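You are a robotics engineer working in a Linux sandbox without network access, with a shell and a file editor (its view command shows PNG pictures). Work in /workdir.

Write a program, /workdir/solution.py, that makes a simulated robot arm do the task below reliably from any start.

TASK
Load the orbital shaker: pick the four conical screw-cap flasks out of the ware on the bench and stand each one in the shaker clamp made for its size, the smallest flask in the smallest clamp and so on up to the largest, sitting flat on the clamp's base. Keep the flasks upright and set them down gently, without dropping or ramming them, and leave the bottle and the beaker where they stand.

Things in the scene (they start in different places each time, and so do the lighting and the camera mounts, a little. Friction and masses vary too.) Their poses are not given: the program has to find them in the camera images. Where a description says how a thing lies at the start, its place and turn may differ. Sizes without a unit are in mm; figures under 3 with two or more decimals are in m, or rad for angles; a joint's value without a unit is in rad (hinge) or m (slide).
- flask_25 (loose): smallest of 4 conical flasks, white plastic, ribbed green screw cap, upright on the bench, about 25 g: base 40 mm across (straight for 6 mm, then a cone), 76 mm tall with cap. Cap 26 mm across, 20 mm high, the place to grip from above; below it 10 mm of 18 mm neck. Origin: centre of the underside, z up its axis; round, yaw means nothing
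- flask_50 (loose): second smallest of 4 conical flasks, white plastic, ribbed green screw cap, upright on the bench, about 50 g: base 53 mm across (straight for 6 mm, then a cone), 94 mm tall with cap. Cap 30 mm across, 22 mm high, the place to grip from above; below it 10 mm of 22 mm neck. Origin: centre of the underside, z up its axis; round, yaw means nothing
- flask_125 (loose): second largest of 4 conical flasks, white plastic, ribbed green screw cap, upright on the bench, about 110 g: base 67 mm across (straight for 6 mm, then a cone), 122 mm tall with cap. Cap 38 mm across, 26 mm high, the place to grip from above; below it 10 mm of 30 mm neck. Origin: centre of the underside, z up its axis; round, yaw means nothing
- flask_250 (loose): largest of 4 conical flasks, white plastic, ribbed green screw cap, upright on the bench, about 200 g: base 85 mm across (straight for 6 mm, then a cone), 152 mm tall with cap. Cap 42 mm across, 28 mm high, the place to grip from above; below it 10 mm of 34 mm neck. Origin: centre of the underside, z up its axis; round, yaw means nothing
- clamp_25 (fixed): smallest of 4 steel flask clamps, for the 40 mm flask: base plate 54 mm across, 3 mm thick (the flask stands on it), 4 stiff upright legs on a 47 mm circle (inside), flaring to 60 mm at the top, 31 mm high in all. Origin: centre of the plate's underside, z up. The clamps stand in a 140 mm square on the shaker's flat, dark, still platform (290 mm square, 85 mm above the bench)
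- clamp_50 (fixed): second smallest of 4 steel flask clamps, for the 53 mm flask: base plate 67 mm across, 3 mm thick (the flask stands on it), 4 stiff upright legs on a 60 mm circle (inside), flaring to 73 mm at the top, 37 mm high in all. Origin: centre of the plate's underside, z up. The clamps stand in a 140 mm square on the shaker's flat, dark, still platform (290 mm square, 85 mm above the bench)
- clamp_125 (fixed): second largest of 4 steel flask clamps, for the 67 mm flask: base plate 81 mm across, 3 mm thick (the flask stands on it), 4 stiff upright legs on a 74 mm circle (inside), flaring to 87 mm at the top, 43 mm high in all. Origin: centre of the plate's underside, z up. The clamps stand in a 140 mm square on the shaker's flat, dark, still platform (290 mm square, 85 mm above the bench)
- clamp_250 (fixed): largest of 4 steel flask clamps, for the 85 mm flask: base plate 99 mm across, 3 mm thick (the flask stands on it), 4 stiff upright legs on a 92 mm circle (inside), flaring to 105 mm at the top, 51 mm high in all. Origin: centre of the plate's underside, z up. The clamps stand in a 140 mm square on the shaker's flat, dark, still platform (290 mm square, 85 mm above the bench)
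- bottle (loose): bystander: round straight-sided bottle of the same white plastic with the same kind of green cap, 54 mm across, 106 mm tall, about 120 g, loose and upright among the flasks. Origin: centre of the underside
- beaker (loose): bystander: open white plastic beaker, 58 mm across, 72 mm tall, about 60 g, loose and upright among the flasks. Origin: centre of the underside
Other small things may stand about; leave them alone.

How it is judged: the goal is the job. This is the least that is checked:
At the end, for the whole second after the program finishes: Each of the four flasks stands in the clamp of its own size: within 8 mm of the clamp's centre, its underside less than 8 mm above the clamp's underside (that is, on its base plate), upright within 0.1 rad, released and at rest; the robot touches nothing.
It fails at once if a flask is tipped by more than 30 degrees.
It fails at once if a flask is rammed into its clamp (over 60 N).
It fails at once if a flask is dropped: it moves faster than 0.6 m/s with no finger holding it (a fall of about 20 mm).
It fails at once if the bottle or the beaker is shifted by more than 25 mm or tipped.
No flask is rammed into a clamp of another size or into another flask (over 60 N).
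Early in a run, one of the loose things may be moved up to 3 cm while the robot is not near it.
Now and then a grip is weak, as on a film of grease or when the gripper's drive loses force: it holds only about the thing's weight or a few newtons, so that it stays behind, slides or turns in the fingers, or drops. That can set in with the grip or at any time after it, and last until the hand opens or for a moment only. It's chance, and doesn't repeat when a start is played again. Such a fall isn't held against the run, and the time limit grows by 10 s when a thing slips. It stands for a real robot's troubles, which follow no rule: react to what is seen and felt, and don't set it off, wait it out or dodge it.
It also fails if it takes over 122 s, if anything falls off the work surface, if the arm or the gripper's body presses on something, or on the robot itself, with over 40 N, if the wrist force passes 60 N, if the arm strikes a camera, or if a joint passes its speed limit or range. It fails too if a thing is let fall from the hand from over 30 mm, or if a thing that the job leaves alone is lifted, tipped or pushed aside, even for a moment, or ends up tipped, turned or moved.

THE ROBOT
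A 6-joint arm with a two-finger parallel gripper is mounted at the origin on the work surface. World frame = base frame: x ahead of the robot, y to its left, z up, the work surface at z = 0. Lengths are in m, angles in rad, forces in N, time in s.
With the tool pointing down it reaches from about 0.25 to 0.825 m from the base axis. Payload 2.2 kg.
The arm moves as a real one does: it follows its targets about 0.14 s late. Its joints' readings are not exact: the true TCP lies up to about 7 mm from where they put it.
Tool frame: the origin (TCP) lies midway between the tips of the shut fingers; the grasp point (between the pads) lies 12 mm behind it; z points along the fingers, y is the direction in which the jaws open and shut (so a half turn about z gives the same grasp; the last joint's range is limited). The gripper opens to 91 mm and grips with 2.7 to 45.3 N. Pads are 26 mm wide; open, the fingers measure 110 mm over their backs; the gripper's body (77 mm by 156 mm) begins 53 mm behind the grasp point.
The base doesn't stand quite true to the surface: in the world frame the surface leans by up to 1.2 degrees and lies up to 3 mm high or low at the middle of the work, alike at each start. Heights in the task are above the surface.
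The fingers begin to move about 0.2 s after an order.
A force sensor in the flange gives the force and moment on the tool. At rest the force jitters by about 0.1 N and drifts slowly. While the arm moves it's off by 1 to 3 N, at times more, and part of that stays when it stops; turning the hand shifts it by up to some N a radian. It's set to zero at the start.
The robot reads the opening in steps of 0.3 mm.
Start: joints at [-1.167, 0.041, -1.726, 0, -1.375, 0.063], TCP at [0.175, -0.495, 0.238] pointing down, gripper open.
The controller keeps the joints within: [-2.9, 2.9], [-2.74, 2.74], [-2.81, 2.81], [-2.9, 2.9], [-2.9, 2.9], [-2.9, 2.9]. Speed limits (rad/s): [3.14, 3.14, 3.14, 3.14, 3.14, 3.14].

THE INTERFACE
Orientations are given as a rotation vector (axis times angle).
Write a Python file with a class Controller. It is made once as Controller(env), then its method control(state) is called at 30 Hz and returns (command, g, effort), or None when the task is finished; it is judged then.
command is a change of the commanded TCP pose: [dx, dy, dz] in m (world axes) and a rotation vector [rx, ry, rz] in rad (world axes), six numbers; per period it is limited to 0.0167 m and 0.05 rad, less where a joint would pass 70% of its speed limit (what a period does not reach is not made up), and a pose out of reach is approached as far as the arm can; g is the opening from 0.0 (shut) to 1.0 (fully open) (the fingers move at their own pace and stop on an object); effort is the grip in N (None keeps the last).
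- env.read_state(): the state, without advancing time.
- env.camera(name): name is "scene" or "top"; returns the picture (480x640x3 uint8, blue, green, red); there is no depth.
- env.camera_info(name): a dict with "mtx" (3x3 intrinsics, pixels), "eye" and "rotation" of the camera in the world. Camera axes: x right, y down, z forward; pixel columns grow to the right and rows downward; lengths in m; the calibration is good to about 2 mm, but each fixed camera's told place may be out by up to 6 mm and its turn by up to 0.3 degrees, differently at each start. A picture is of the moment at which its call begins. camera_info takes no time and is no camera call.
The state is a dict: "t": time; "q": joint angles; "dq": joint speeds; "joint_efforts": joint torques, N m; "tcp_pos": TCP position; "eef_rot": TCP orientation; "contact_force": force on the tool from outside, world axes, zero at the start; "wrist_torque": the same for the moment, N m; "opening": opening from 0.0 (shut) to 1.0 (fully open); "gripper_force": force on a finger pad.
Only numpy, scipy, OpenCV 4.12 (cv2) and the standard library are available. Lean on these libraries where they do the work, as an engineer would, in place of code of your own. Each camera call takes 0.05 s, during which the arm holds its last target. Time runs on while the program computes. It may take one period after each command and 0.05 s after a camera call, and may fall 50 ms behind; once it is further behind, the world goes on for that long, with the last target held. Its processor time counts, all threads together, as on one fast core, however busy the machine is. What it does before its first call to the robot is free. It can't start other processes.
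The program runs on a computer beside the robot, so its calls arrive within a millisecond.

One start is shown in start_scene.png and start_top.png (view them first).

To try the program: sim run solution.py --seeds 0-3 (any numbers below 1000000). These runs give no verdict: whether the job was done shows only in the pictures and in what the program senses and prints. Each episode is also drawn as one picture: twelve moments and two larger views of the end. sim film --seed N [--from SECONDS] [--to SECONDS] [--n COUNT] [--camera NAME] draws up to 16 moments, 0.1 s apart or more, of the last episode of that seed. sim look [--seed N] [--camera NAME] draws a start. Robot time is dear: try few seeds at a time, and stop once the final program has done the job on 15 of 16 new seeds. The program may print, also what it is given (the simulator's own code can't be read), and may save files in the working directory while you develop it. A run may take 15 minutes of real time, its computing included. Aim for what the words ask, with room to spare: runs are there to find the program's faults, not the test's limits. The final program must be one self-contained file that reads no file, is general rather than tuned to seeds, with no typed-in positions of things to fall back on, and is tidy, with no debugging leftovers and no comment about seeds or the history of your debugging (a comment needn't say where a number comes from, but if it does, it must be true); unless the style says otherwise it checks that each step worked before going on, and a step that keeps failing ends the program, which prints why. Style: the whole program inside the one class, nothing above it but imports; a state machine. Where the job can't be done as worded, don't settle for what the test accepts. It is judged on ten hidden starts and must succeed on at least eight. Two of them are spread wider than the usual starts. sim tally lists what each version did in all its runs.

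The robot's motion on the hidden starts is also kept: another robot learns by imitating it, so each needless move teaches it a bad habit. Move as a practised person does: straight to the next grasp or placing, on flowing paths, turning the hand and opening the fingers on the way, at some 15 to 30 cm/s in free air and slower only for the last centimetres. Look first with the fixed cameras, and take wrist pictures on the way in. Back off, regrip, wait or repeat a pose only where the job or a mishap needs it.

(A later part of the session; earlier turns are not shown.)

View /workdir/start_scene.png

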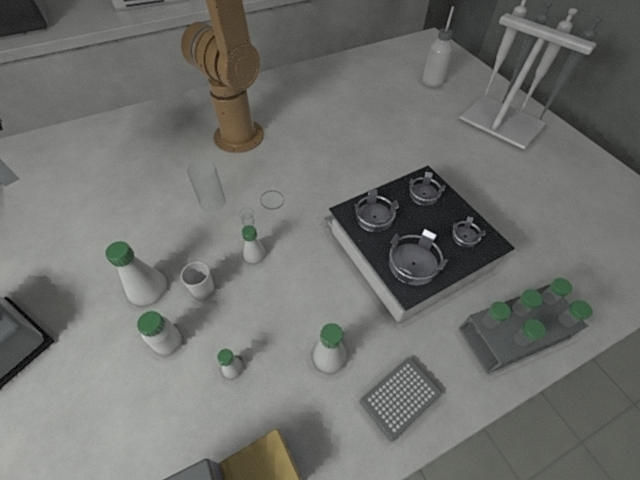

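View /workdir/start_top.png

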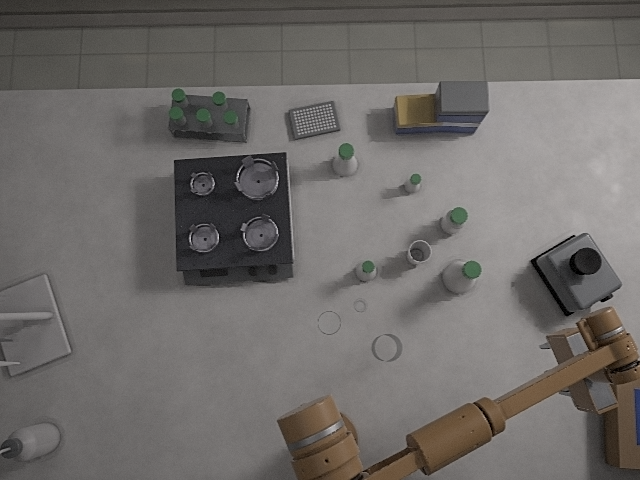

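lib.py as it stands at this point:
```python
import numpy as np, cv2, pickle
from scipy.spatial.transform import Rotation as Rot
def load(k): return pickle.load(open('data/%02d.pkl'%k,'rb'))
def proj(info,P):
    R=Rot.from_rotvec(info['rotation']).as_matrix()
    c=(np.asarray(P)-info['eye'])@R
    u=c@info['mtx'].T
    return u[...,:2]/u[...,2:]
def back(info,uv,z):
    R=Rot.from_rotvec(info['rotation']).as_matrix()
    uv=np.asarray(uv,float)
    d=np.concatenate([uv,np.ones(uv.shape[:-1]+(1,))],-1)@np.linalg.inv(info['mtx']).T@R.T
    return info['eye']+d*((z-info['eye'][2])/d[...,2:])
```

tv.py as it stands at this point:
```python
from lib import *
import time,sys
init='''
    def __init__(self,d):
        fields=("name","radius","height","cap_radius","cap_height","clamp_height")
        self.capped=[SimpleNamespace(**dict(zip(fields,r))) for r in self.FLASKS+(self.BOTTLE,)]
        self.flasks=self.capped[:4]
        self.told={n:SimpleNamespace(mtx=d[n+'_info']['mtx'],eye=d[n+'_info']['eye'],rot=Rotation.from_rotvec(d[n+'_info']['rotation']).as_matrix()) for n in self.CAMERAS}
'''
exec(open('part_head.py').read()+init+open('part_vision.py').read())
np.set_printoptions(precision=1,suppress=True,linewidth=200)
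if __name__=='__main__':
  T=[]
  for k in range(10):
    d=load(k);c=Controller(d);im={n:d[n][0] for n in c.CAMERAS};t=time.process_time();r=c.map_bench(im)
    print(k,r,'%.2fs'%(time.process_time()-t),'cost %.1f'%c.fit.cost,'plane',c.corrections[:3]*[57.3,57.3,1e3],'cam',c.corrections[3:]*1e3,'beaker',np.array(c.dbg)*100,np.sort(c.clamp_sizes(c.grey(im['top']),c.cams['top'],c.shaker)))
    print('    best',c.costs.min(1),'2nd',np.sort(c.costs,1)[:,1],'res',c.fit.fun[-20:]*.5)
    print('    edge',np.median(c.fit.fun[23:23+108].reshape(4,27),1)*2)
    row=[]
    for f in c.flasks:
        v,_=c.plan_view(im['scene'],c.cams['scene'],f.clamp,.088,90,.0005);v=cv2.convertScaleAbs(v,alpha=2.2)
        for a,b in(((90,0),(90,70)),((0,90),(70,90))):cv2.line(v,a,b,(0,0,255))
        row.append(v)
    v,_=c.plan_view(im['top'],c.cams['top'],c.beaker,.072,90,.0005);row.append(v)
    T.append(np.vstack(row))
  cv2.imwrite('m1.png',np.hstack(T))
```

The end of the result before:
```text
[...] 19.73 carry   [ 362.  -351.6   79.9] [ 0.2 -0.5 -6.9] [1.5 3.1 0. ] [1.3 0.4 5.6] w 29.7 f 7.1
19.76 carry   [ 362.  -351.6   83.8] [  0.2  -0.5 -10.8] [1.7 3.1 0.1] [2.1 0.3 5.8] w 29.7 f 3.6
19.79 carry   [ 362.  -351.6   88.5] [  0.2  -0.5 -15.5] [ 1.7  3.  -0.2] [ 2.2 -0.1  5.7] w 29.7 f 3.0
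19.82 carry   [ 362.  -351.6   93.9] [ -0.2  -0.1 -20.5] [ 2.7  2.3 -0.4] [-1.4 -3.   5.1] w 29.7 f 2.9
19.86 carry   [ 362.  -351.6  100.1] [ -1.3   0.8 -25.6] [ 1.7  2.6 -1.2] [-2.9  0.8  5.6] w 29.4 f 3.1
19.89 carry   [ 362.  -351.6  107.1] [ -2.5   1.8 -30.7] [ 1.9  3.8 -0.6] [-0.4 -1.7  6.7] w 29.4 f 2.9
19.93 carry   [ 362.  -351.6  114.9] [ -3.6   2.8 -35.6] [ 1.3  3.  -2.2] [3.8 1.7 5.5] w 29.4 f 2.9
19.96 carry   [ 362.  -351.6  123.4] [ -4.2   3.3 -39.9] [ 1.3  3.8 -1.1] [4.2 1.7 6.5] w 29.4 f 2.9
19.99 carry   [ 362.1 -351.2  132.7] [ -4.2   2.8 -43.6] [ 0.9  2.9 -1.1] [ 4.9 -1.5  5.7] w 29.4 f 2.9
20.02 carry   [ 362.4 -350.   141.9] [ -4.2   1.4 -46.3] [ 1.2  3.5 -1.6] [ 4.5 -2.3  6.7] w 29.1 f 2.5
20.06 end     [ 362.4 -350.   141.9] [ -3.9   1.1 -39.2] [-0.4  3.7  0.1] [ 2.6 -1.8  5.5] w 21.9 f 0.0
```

```bash
cd /workdir; sim film --seed 1 --from 19.4 --to 21.3 --n 8; cat > v2.py <<'E'
from lib import *
import sys
d=pickle.load(open(sys.argv[1],'rb'));v=d['vars']
def P(cam,p):
    r=(p-cam.eye)@cam.rot@cam.mtx.T;return r[...,:2]/r[...,2:]
T={'top':[],'scene':[]}
for n,s,f,st,im in d['pics'][2:]:
    if s=='release':continue
    p=(st['tcp_pos']-v['origin'])@v['tilt'];u=P(v['cams'][n],p+[0,0,.05]);u0=P(v['cams'][n],p)
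    x=cv2.resize(cv2.getRectSubPix(im,(128,128),tuple(u)),None,fx=3,fy=3,interpolation=cv2.INTER_CUBIC);x=cv2.convertScaleAbs(x,alpha=1.4)
    cv2.circle(x,tuple(((u0-u)*3+192).astype(int).tolist()),3,(0,0,255),-1);cv2.putText(x,s+f[5:],(5,20),0,.7,(0,0,255),2);T[n].append(x)
cv2.imwrite('m1.png',np.vstack([np.hstack(T[n][a:a+5]) for a in(0,5) for n in T]))
# lag model
from scipy.optimize import least_squares
t=np.array([l[0]['t'] for l in d['log']]);c=np.array([l[2][0] for l in d['log']]);p=np.array([(l[0]['tcp_pos']-v['origin'])@v['tilt'] for l in d['log']])
tt=np.arange(0,t[-1],.002);cc=c[np.searchsorted(t,tt,'right')-1]
from scipy.signal import lfilter
def sim(q,ax):
    y=cc[:,ax]-cc[0,ax]
    for tau in q[1:]:
        a=np.exp(-.002/tau);y=lfilter([1-a],[1,-a],y)
    return np.interp(t-q[0],tt,y)+cc[0,ax]-p[:,ax]
for ax in range(3):
    r=least_squares(sim,[.04,.08,.02],args=(ax,),bounds=(.001,1));print(r.x,r.fun.std(),abs(r.fun).max())
E
python v2.py runs/1.5356_0.1761.pkl; ls -t pics | head -1
```

View /workdir/m1.png

```text
picture: /workdir/pics/part_0_1.png
[0.06054515 0.10531498 0.00100001] 0.0019041112880382929 0.0054630780493045705
[0.06830007 0.08545371 0.00874272] 0.0014640768731685443 0.0064527090394114195
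[0.12900041 0.0282354  0.02890671] 0.0026241208190116703 0.008605458811538652
part_0_1.png
```

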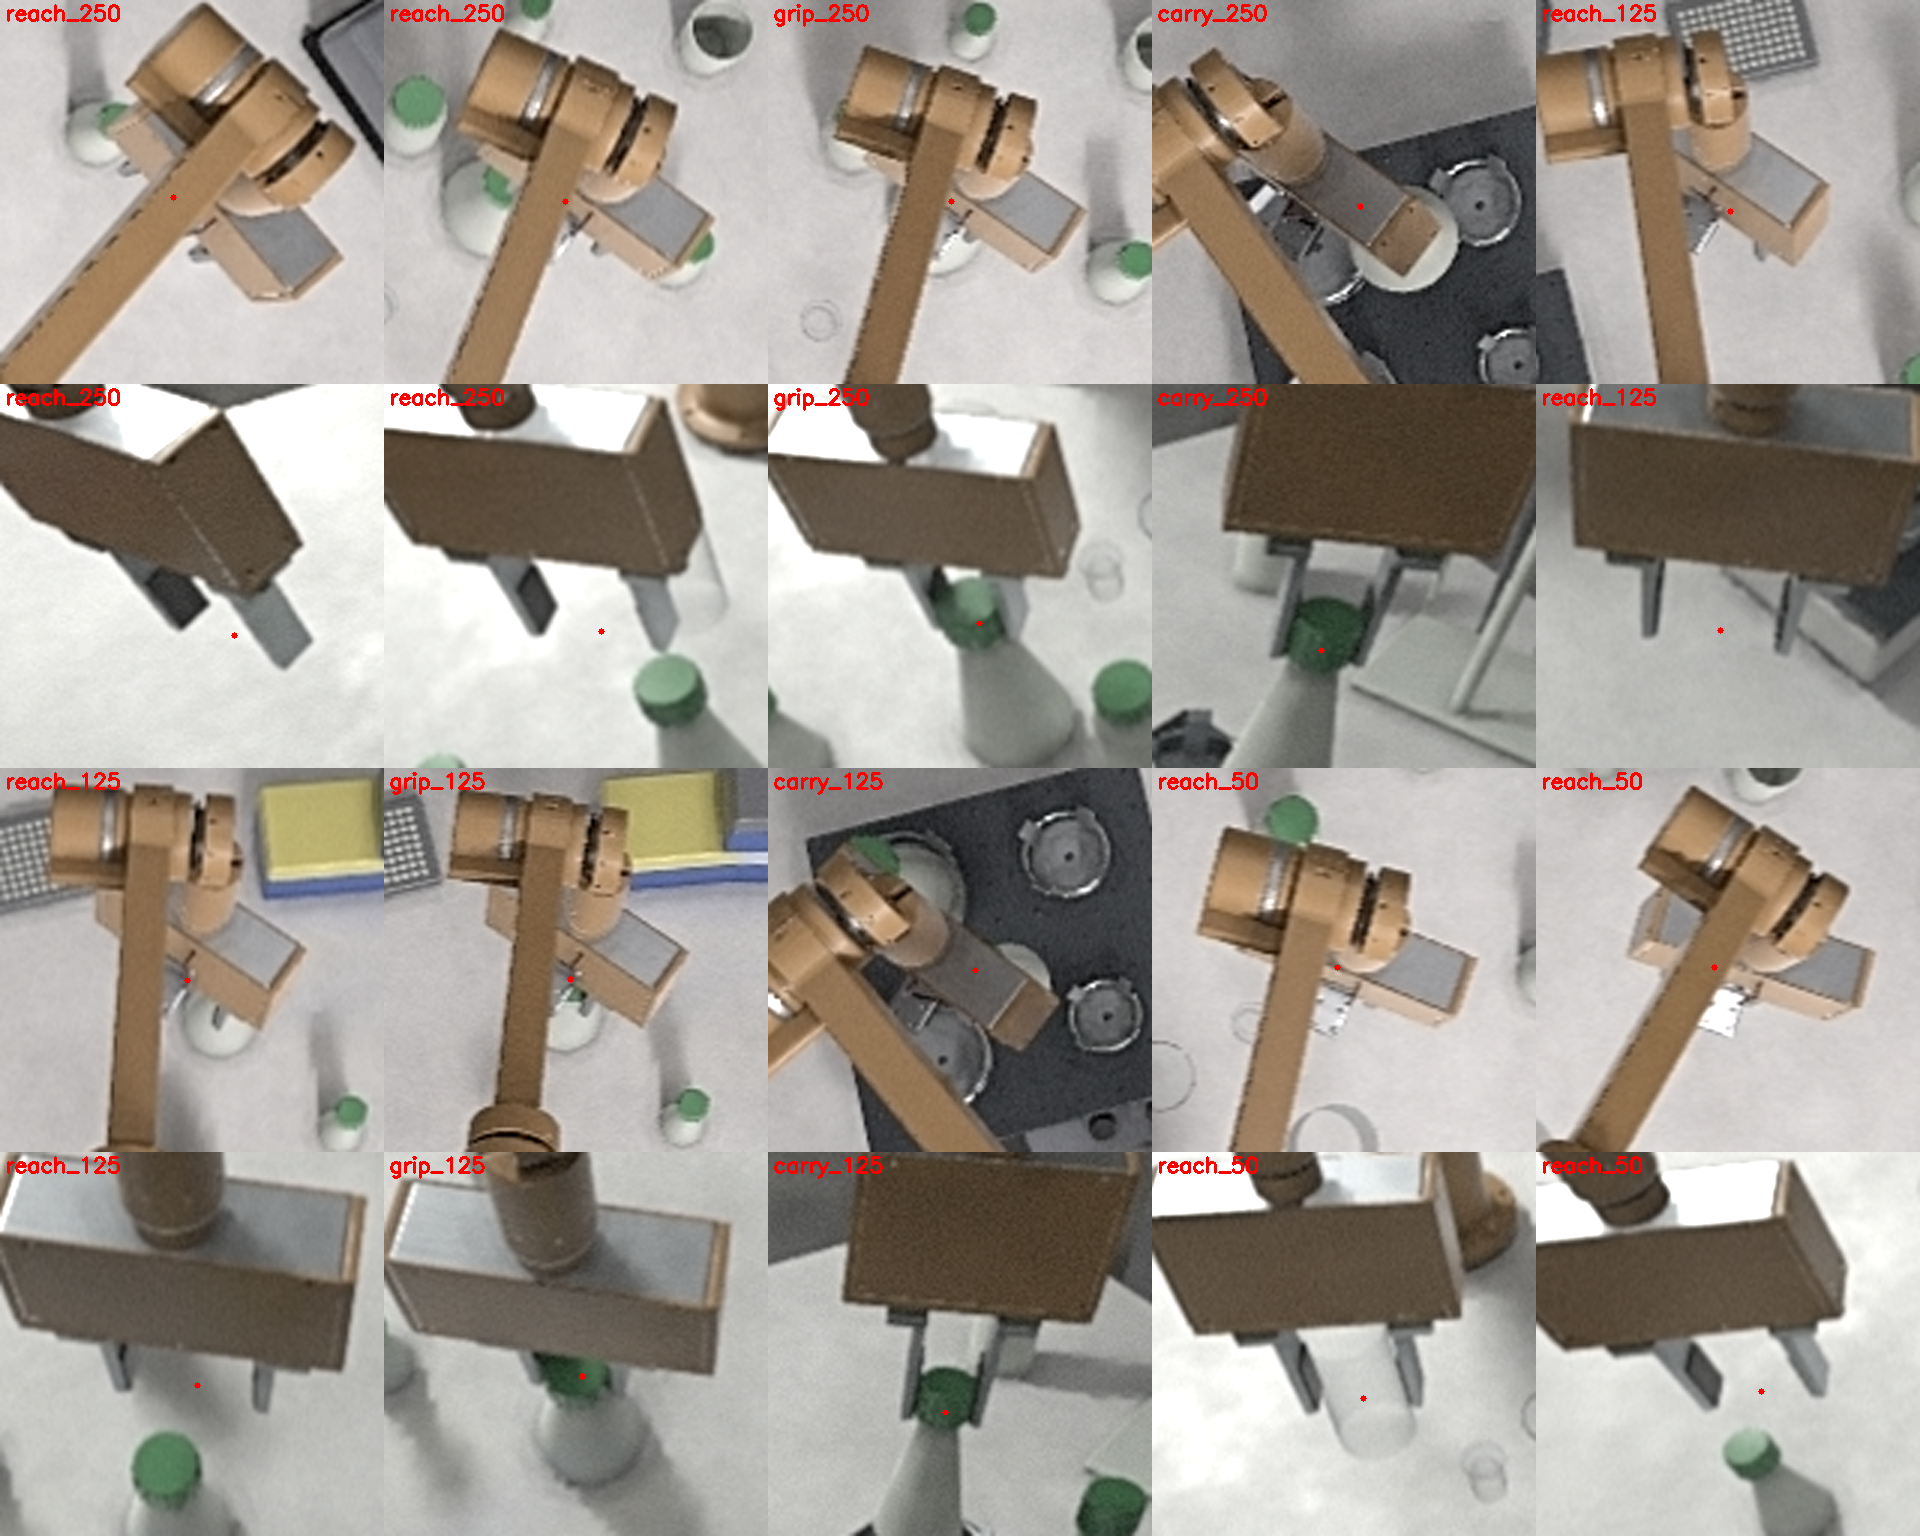

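```bash
cd /workdir; cat > part_hand.py <<'E'

    def body_edges(self, shot):
        """Compare the orange gripper body's outline with where it is expected.

        Returns each outline point's miss in pixels, and how a shift of the hand would move it.
        """
        cam = self.cams[shot.camera]
        corners = shot.position + self.hand_offset + self.BODY @ shot.rotation.T
        hull = cv2.convexHull(self.project(cam, corners).astype(np.float32), returnPoints=False)
        starts, ends = corners[hull[:, 0]], corners[np.roll(hull[:, 0], -1)]
        points, normals = [], []
        for start, end in zip(starts, ends):
            run = self.project(cam, end) - self.project(cam, start)
            length = np.linalg.norm(run)
            for u in np.arange(4, length - 4, 2) / length:
                points.append(start + u * (end - start))
                normals.append([run[1] / length, -run[0] / length])
        points, normals = np.array(points), np.array(normals)
        pixels = self.project(cam, points)
        across = np.arange(-11, 11.1, 0.25)
        lines = (pixels[:, None] + across[:, None] * normals[:, None]).astype(np.float32)
        colours = cv2.remap(shot.image, lines, None, cv2.INTER_LINEAR).astype(float)
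        orange = ndimage.gaussian_filter1d(colours[..., 2] - colours[..., 0], 3, axis=1)
        fall = -np.gradient(orange, axis=1)[:, 12:-12]
        best, rows = fall.argmax(1) + 12, np.arange(len(points))
        inside, outside = orange[rows, best - 12], orange[rows, best + 12]
        clear = ((inside > 14) & (outside < 0.35 * inside)
                 & np.all((pixels > 12) & (pixels < np.array(shot.image.shape[1::-1]) - 12), 1))
        moved = np.stack([self.project(cam, points + 1e-4 * axis) - pixels for axis in np.eye(3)], 1)
        gains = np.einsum("nij,nj->ni", moved, normals) / 1e-4
        self.dbg = pixels[clear] + across[best][clear, None] * normals[clear], points[clear], normals[clear]
        return across[best][clear], gains[clear]
E
cat > th.py <<'E'
from lib import *
import sys
from itertools import product
exec(open('part_head.py').read()+open('part_main.py').read()+open('part_vision.py').read()+open('part_hand.py').read())
np.set_printoptions(precision=1,suppress=True,linewidth=200)
d=pickle.load(open(sys.argv[1],'rb'));c=Controller.__new__(Controller);vars(c).update(d['vars'])
def box(g): return np.array(list(product((-g[0],g[0]),(-g[1],g[1]),(-g[2],-g[3]))))
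shots=[SimpleNamespace(camera=n,image=im,position=c.hand_pose(st)[0],rotation=c.hand_pose(st)[1],st=st,s=s) for n,s,f,st,im in d['pics'][2:]]
g=np.array([.022,.078,.065,.14]);offs=np.zeros((len(shots)//2,3))
for it in range(5):
    c.BODY=box(g);A=[];b=[];N=len(offs)
    for i,s in enumerate(shots):
        c.hand_offset=offs[i//2];m,G=c.body_edges(s);s.px=c.dbg[0]
        loc=(c.dbg[1]-s.position-c.hand_offset)@s.rotation;GL=G@s.rotation
        u=(-loc[:,2]-g[2])/(g[3]-g[2])
        a=np.zeros((len(m),3*N+4));a[:,i//2*3:i//2*3+3]=G
        a[:,-4]=GL[:,0]*loc[:,0]/g[0];a[:,-3]=GL[:,1]*loc[:,1]/g[1];a[:,-2]=0;a[:,-1]=-GL[:,2]*u
        A.append(a);b.append(m)
    A=np.vstack(A);b=np.concatenate(b)
    r=least_squares(lambda x:np.r_[A@x/1e3-b,x*.01],np.zeros(3*N+4),loss='cauchy',f_scale=.5)
    offs+=r.x[:-4].reshape(-1,3)/1e3;g+=r.x[-4:]/1e3;print(g*1e3,np.median(abs(r.fun)).round(2))
for i,o in enumerate(offs):print(shots[2*i].s,shots[2*i].position*1e3,o*1e3,len(shots[2*i].px),len(shots[2*i+1].px))
T=[]
for i,s in enumerate(shots):
    if s.camera=='top' and i>9:continue
    cam=c.cams[s.camera];p=s.position+offs[i//2];u=c.project(cam,p+[0,0,.05]);x=cv2.convertScaleAbs(cv2.resize(cv2.getRectSubPix(s.image,(120,120),tuple(u)),None,fx=4,fy=4,interpolation=cv2.INTER_CUBIC),alpha=1.4)
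    def dot(q,col):cv2.circle(x,tuple(np.round((q-u)*4+239.5).astype(int).tolist()),2,col,-1)
    for q in s.px:dot(q,(255,0,0))
    for q in c.project(cam,p+c.BODY@s.rotation.T):dot(q,(0,255,255))
    w=s.st['opening']*.0455
    for q in c.project(cam,p+np.array(list(product((-.013,.013),(-w,w),(0,))))@s.rotation.T):dot(q,(0,0,255))
    T.append(x)
cv2.imwrite('m1.png',np.vstack([np.hstack(T[a:a+4]) for a in range(0,16,4)]))
E
python th.py runs/1.5356_0.1761.pkl
```

View /workdir/m1.png

View /workdir/pics/part_0_1.png

```text
[ 20.3  78.1  65.  114.5] 0.46
[ 20.5  78.2  65.  113.3] 0.44
[ 20.2  78.2  65.  113.9] 0.45
[ 20.3  78.2  65.  113.9] 0.47
[ 20.7  78.1  65.  112.7] 0.47
reach [ 288.6 -354.3  220.1] [-8.8 -0.1 10. ] 34 90
reach [ 386.1 -227.   195.3] [-7.4  0.9 11.6] 29 98
grip [ 411. -194.  125.] [-8.   1.1 10.3] 26 84
carry [466.  287.9 305.4] [-3.   1.8 37.6] 40 46
release [479.4 373.5 214.3] [-2.7 -0.3 34.4] 34 87
reach [604.6  32.7 212.6] [-4.6  1.8 12.4] 32 117
reach [ 661.  -112.3  167.8] [-4.6  2.1  8.8] 39 25
grip [ 677.7 -153.1   97.2] [-5.7  1.3  7.5] 35 14
carry [388.6 275.7 274.6] [-2.8  0.2 37.7] 46 40
release [343.4 342.  211.1] [-6.2  1.8 13.7] 47 55
reach [ 354.5 -147.5  179.1] [-6.6  1.8 13.5] 28 87
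reach [ 359.7 -312.6  136.8] [-6.6  1.6 11.3] 31 87
grip [ 362.2 -352.1   73. ] [-6.5  3.4 10. ] 28 77
```

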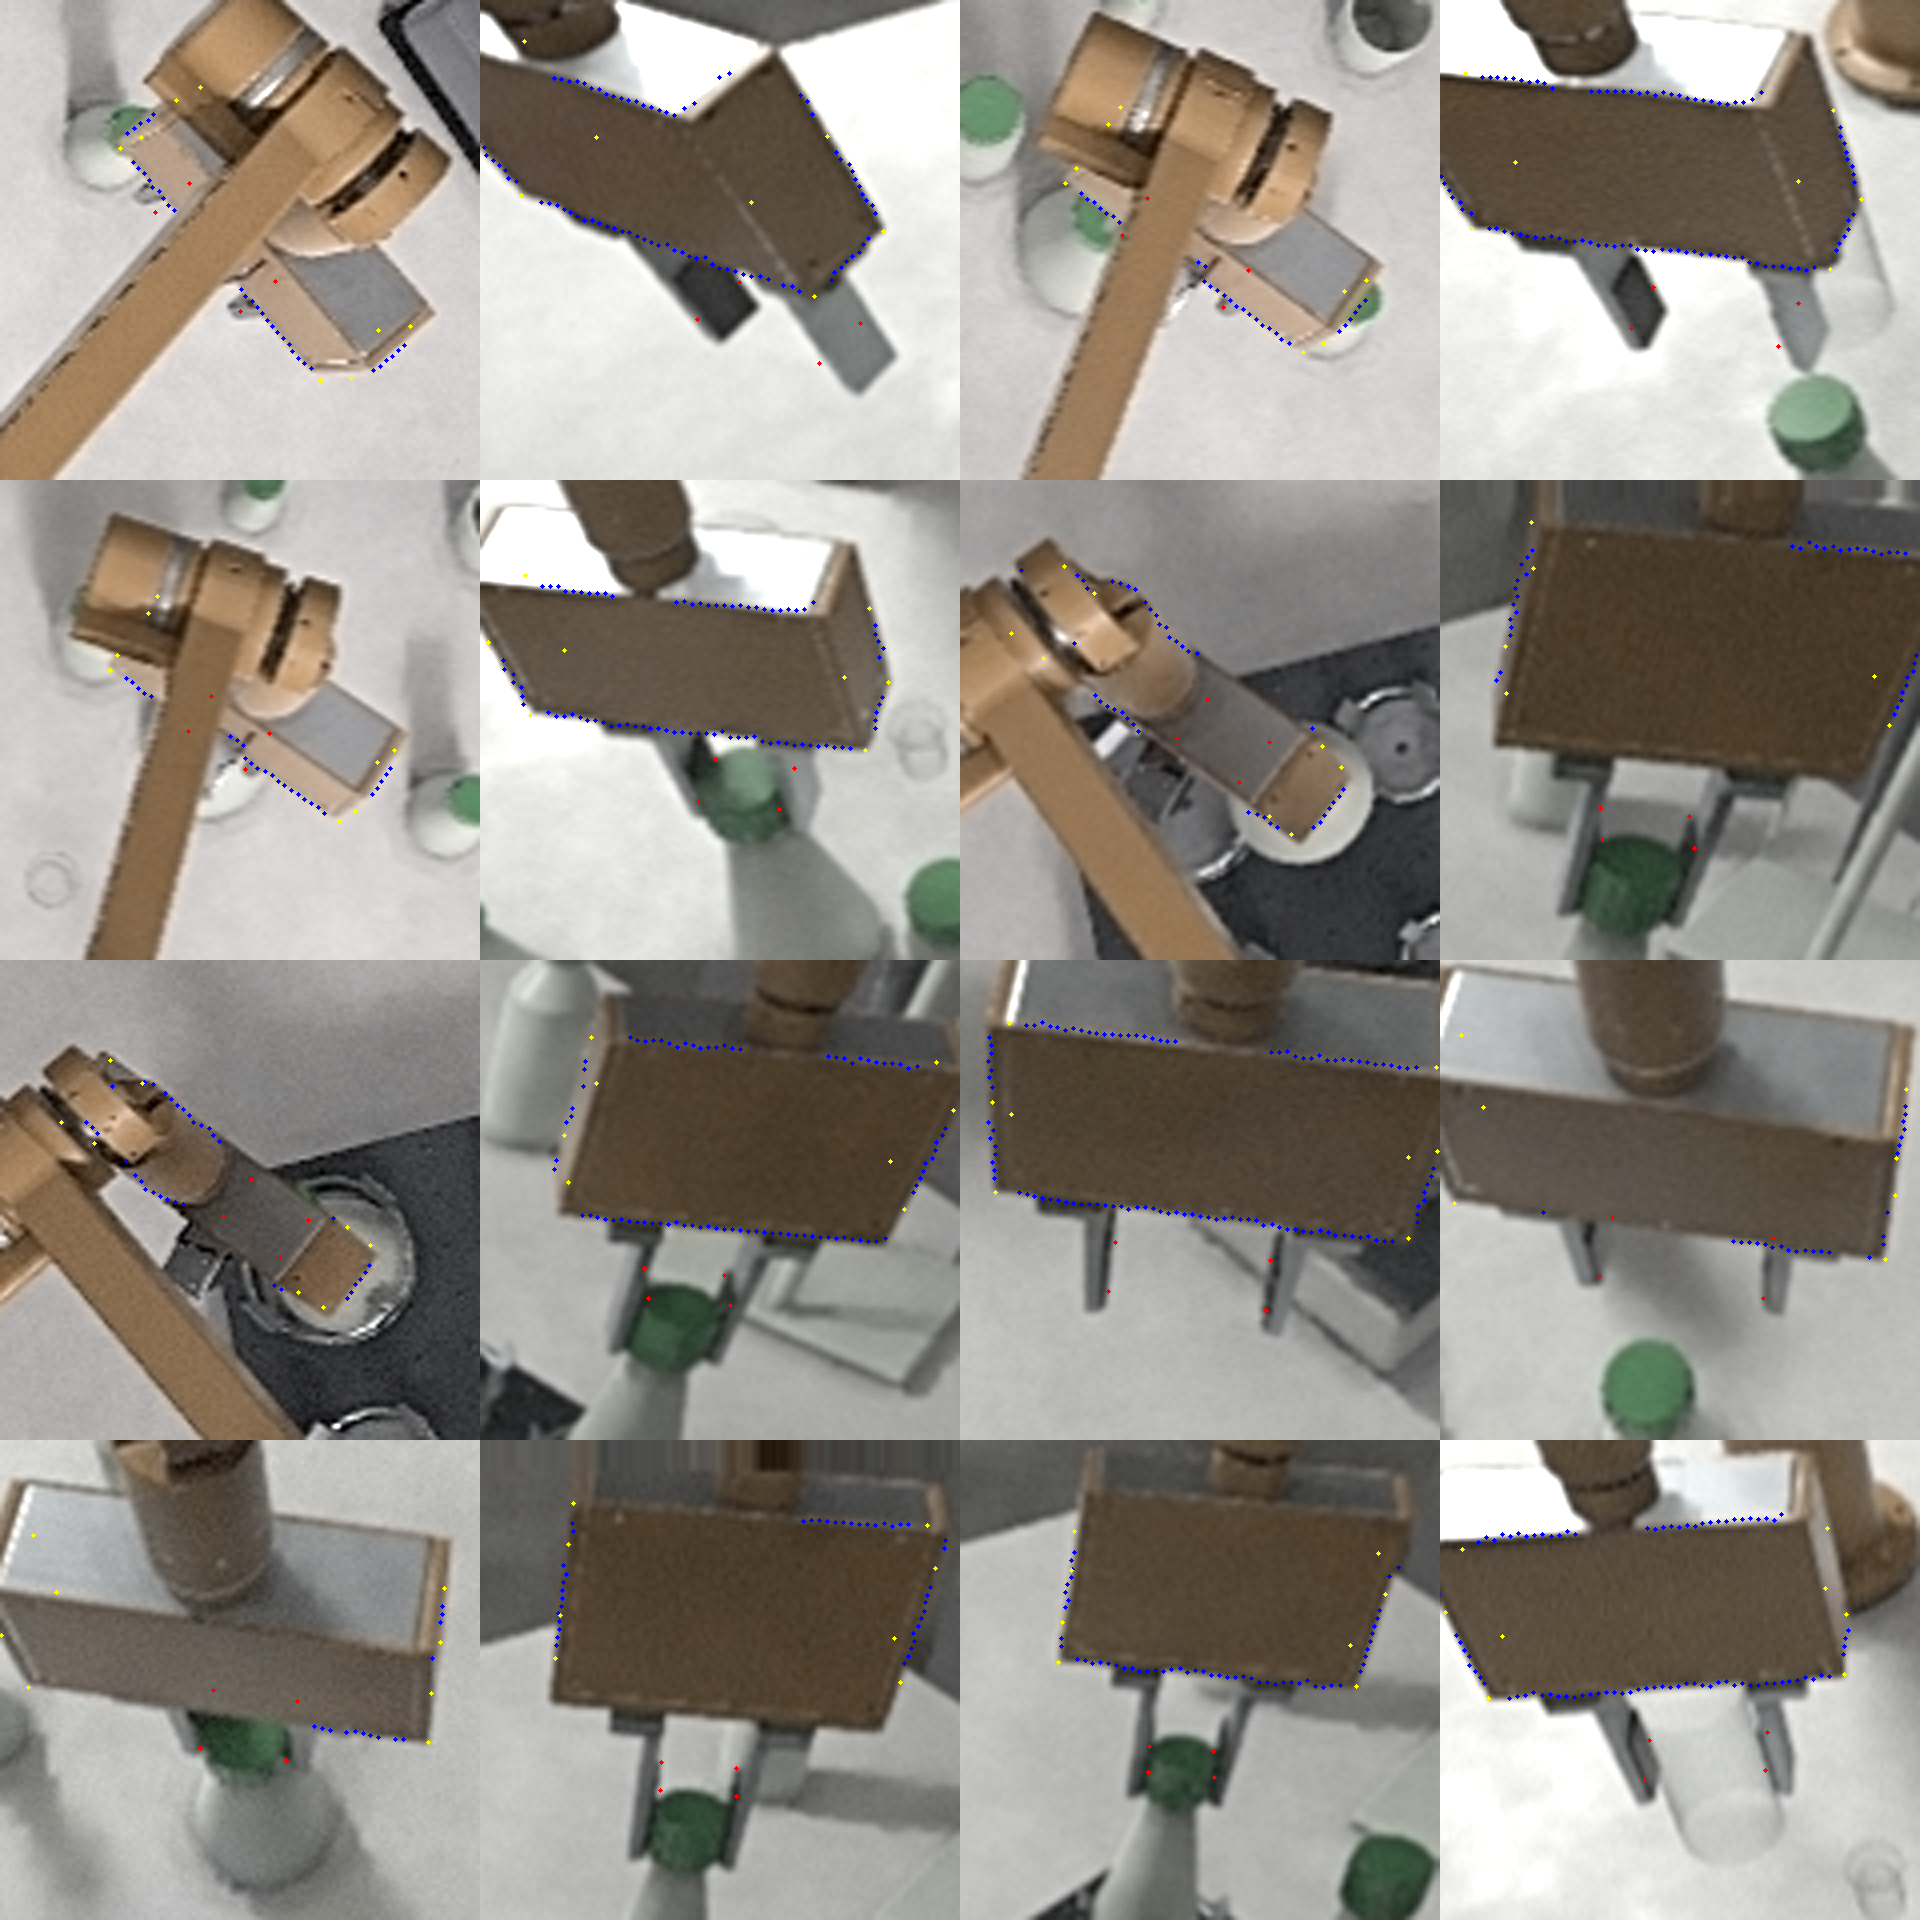

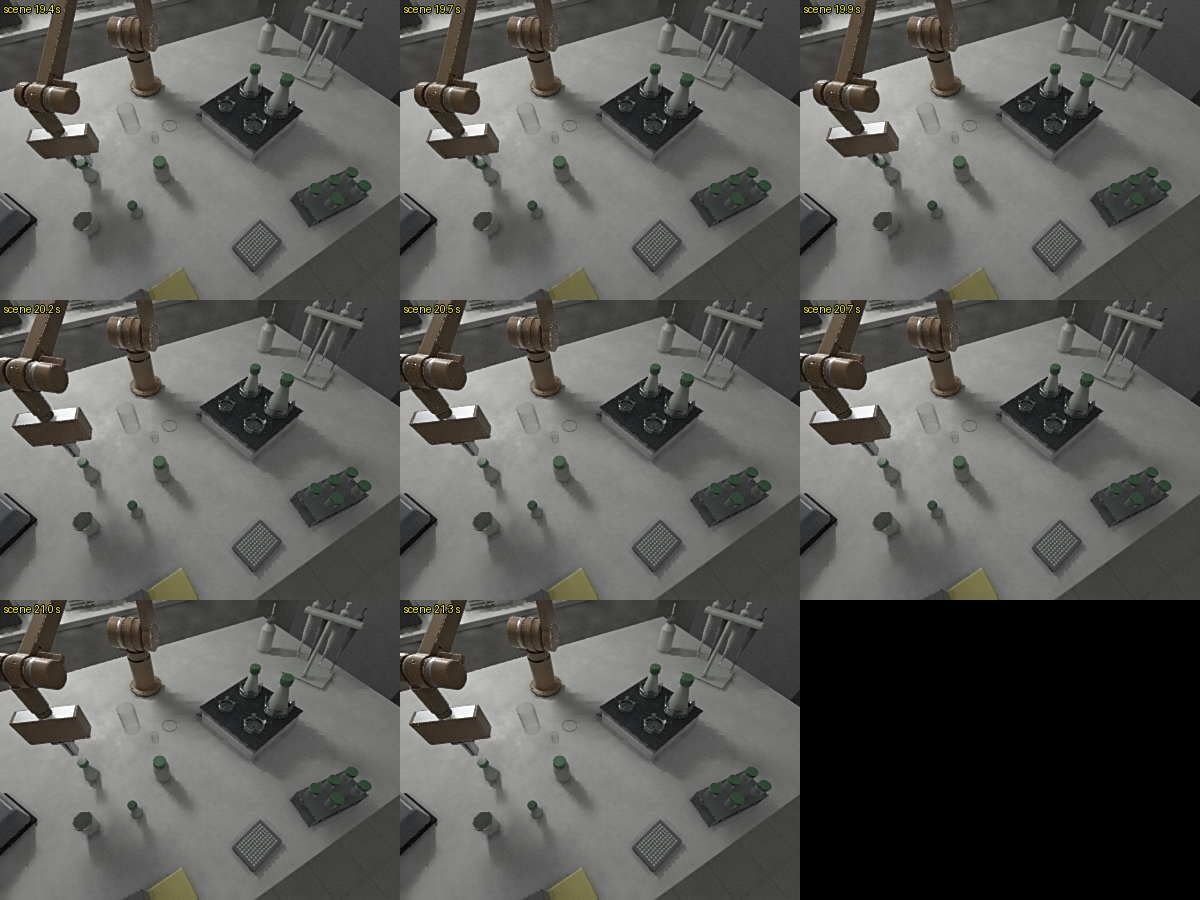

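```bash
cd /workdir; cat > part_hand.py <<'E'

    def body_outline(self, shot):
        """Points where the gripper body's orange sides end, and the outward image direction."""
        cam = self.cams[shot.camera]
        foot = self.BODY_HALF * np.array([[1, 1], [-1, 1], [-1, -1], [1, -1]])
        low, high = (shot.position + self.hand_offset + self.at_height(foot, -z) @ shot.rotation.T
                     for z in self.BODY_SPAN)
        middles = (low + np.roll(low, -1, 0)) / 2
        seen = np.sum((middles - low.mean(0)) * (cam.eye - middles), 1) > 0
        points, normals = [], []
        for k in np.flatnonzero(seen):
            n = (k + 1) % 4
            centre = self.project(cam, (low[k] + high[n]) / 2)
            for start, end, shows in ((low[k], low[n], True), (high[k], high[n], k % 2),
                                      (low[k], high[k], not seen[k - 1]),
                                      (low[n], high[n], not seen[n])):
                first, last = self.project(cam, np.array([start, end]))
                length = np.linalg.norm(last - first)
                normal = self.turn(np.pi / 2) @ (last - first) / length
                depth = normal @ (first - centre)
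                if shows and abs(depth) > 2:
                    for u in np.arange(3, length - 3, 2) / length:
                        points.append(start + u * (end - start))
                        normals.append(normal * np.sign(depth))
        return np.reshape(points, (-1, 3)), np.reshape(normals, (-1, 2))

    def body_misses(self, shot):
        """How many pixels out the body's outline really lies, and that per metre of hand shift."""
        cam = self.cams[shot.camera]
        points, normals = self.body_outline(shot)
        if len(points) == 0:
            return np.zeros(0), np.zeros((0, 3))
        pixels = self.project(cam, points)
        across, side = np.arange(-11, 11.1, 0.25), 12
        lines = (pixels[:, None] + across[:, None] * normals[:, None]).astype(np.float32)
        colours = cv2.remap(shot.image, lines, None, cv2.INTER_LINEAR).astype(float)
        orange = ndimage.gaussian_filter1d(colours[..., 2] - colours[..., 0], 3, axis=1)
        best = np.gradient(orange, axis=1)[:, side:-side].argmin(1) + side
        inside, outside = (orange[np.arange(len(points)), best + k] for k in (-side, side))
        clear = ((inside - outside > 9) & (outside < 0.4 * inside)
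                 & np.all((pixels > 12) & (pixels < np.array(shot.image.shape[1::-1]) - 12), 1))
        moved = np.stack([self.project(cam, points + 1e-4 * axis) - pixels for axis in np.eye(3)], 1)
        gains = np.einsum("nij,nj->ni", moved, normals) / 1e-4
        self.dbg = pixels[clear] + across[best][clear, None] * normals[clear], points[clear], normals[clear]
        return across[best][clear], gains[clear]
E
sed -i 's/g=np.array(\[.022,.078,.065,.14\])/g=np.array([.0205,.078,.076,.15])/; s/c.BODY=box(g);/c.BODY=box(g);c.BODY_HALF=g[:2];c.BODY_SPAN=g[2:];/; s/body_edges/body_misses/' th.py; python th.py runs/1.5356_0.1761.pkl
```

View /workdir/m1.png

```text
[ 20.2  78.   76.  161.4] 0.36
[ 20.   78.2  76.  163.2] 0.39
[ 20.2  78.1  76.  163.2] 0.38
[ 20.1  78.3  76.  163.2] 0.35
[ 20.3  78.1  76.  163. ] 0.4
reach [ 288.6 -354.3  220.1] [-5.9  0.3  0.2] 49 109
reach [ 386.1 -227.   195.3] [-6.7  1.2 -0.1] 40 133
grip [ 411. -194.  125.] [-6.6  1.5  0.1] 38 115
carry [466.  287.9 305.4] [-2.6  0.3  4.4] 12 93
release [479.4 373.5 214.3] [-3.5  0.5  4.2] 15 97
reach [604.6  32.7 212.6] [-3.5  1.   2.8] 48 131
reach [ 661.  -112.3  167.8] [-4.8  0.9  1. ] 45 107
grip [ 677.7 -153.1   97.2] [-5.1  1.2  0.5] 37 86
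carry [388.6 275.7 274.6] [-4.6  1.8  3.2] 12 102
release [343.4 342.  211.1] [-5.6  1.2  3.5] 15 83
reach [ 354.5 -147.5  179.1] [-6.3  1.7  1.2] 37 105
reach [ 359.7 -312.6  136.8] [-6.2  1.2 -0.1] 51 126
grip [ 362.2 -352.1   73. ] [-6.8  1.4 -0.6] 47 112
```

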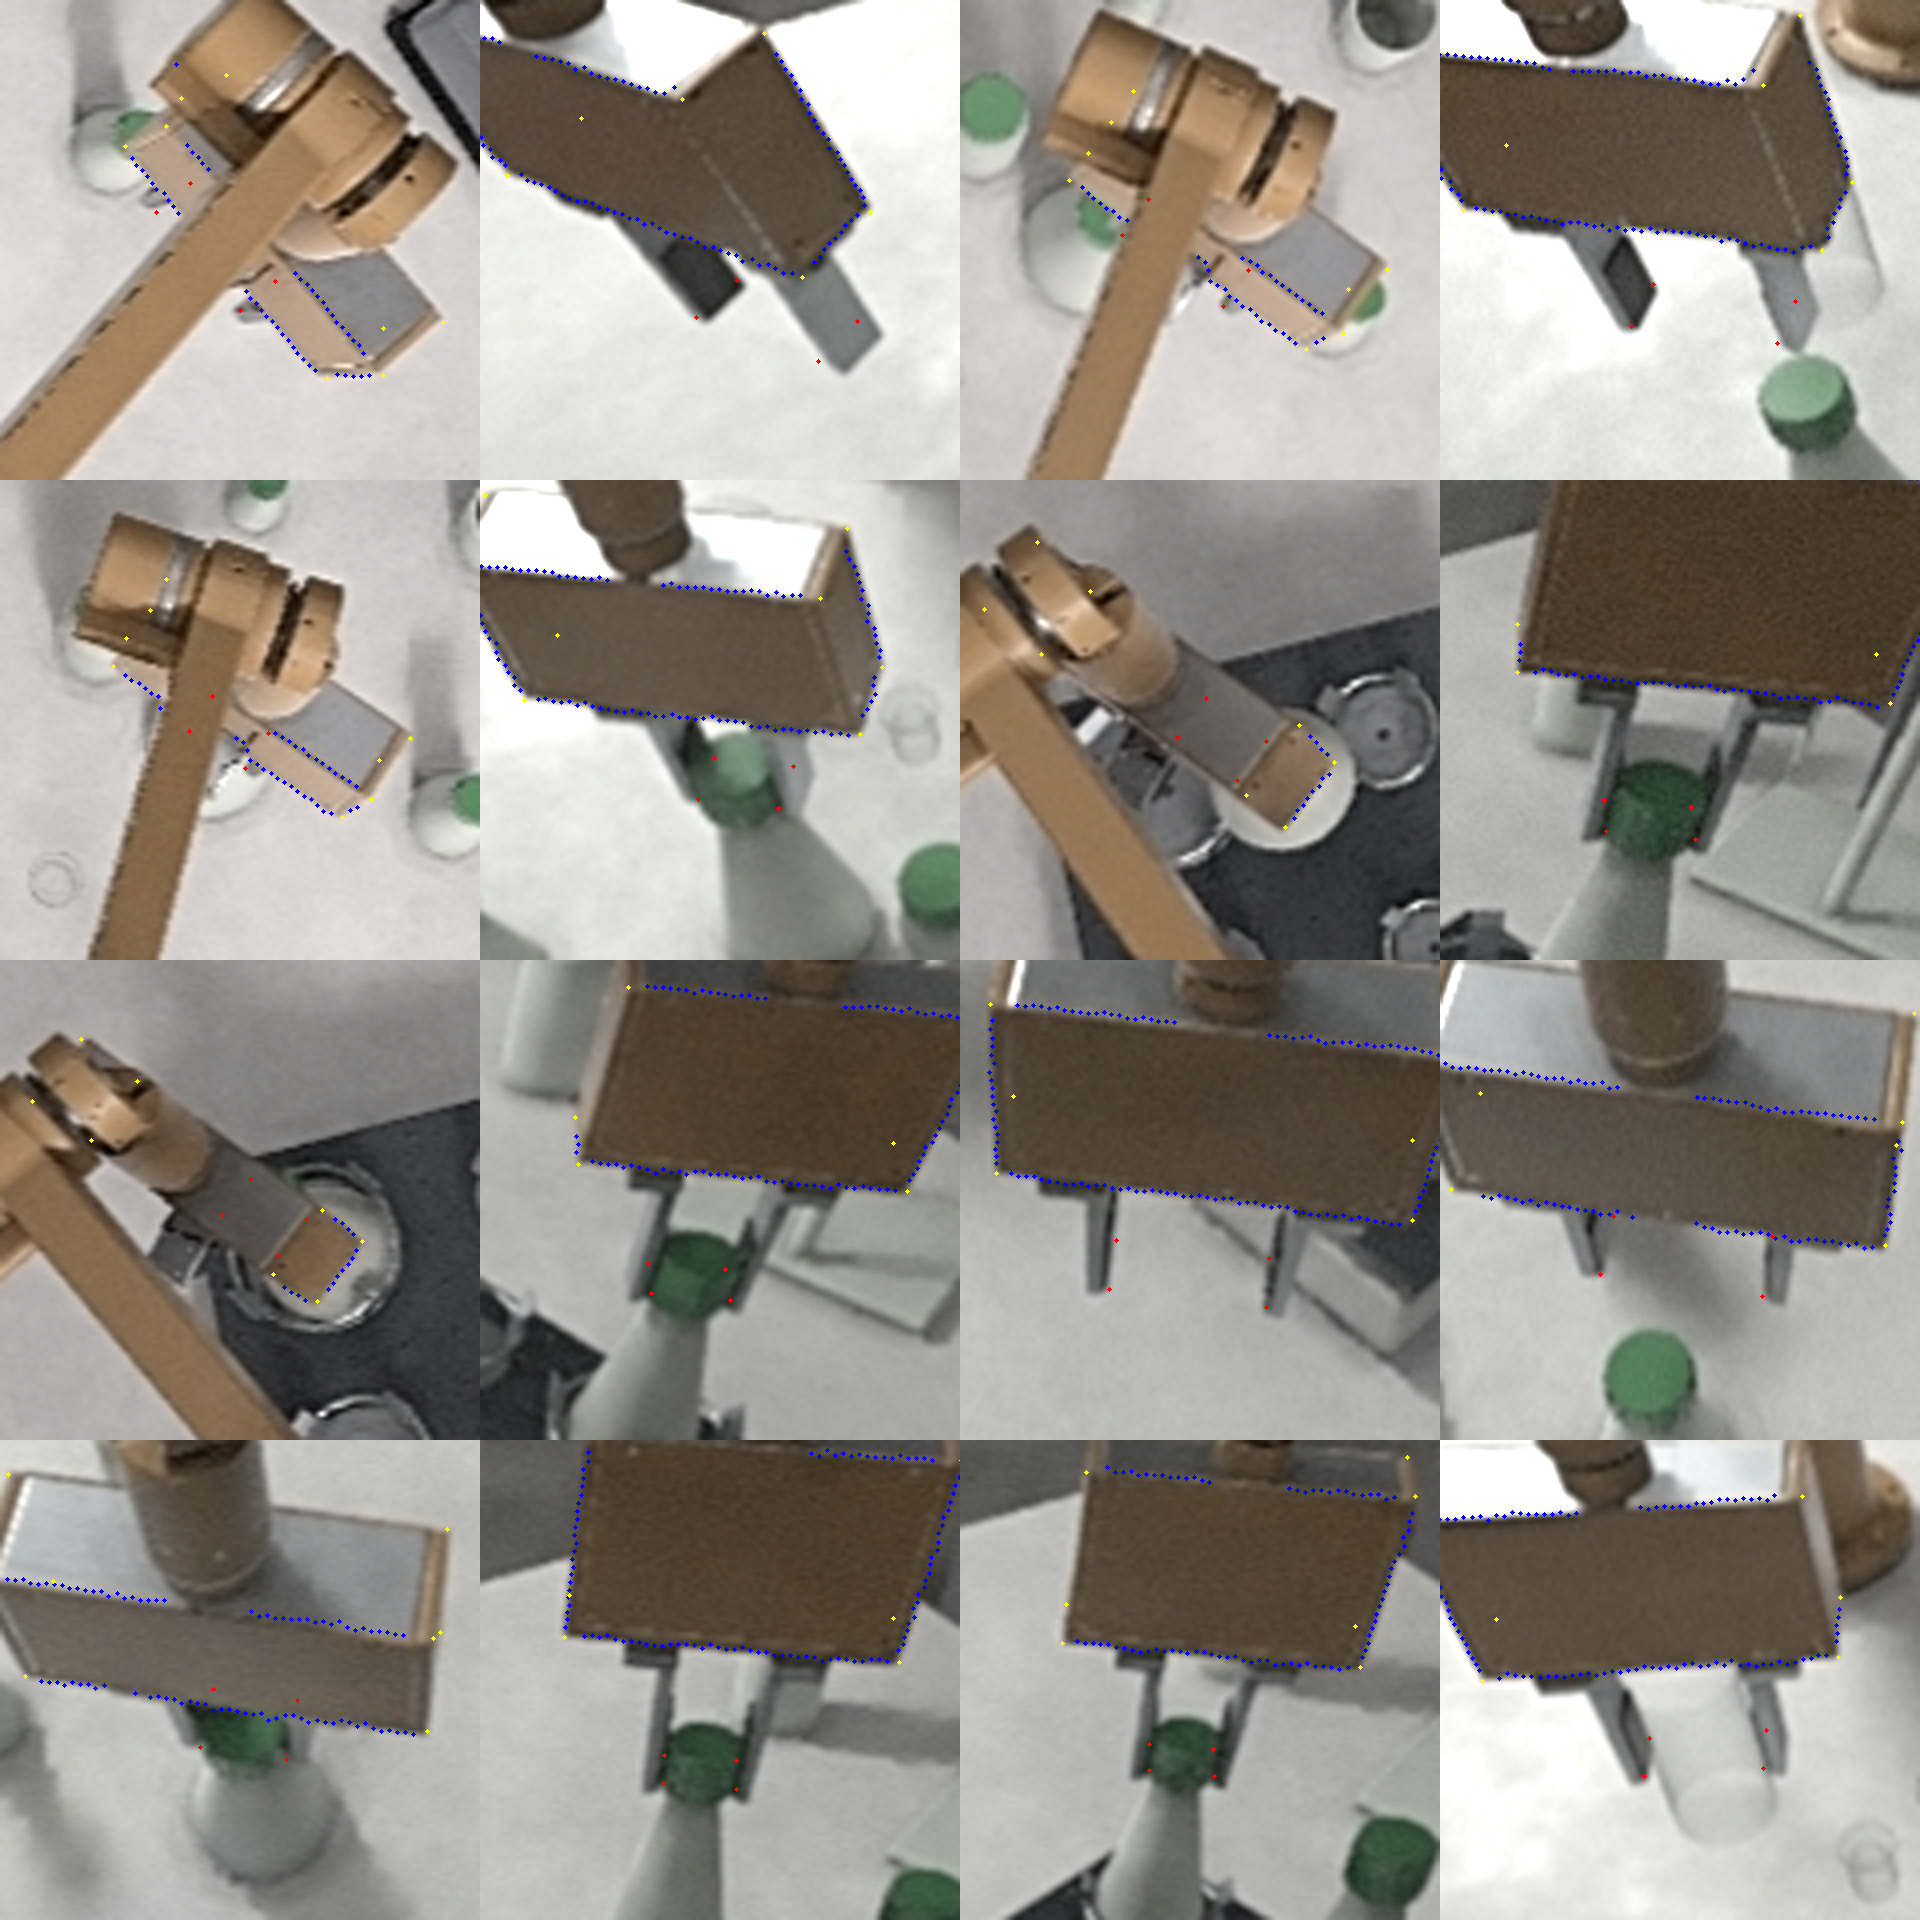

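```bash
cd /workdir; python -c "
import pickle,numpy as np
d=pickle.load(open('runs/1.5356_0.1761.pkl','rb'))
q=np.array([l[0]['q'] for l in d['log']]);p=np.array([l[0]['tcp_pos'] for l in d['log']])
r=np.hypot(p[:,0],p[:,1]);a=q[:,1];b=q[:,1]-q[:,2]
for sg in (1,-1):
  b=q[:,1]+sg*q[:,2]
  A=np.c_[np.ones(len(q)),np.sin(a),np.cos(a),np.sin(b),np.cos(b)]
  for y in (r,p[:,2]):
    x=np.linalg.lstsq(A,y,rcond=None)[0];print(sg,x.round(3),(A@x-y).std().round(4))
print(q.min(0),q.max(0))
"
```

```text
1 [0.465 0.126 0.098 0.027 0.148] 0.0045
1 [ 0.055 -0.956  0.103 -0.18   0.478] 0.0059
-1 [ 0.038  0.388 -0.021  0.504 -0.002] 0.002
-1 [-0.055  0.     0.391  0.005  0.518] 0.0003
[-1.16741301 -0.435516   -2.19479561 -0.01886866 -1.52997193 -0.36599639] [ 0.87121034  0.54649695 -1.33344322  0.00671271 -1.01724666  1.5223383 ]
```

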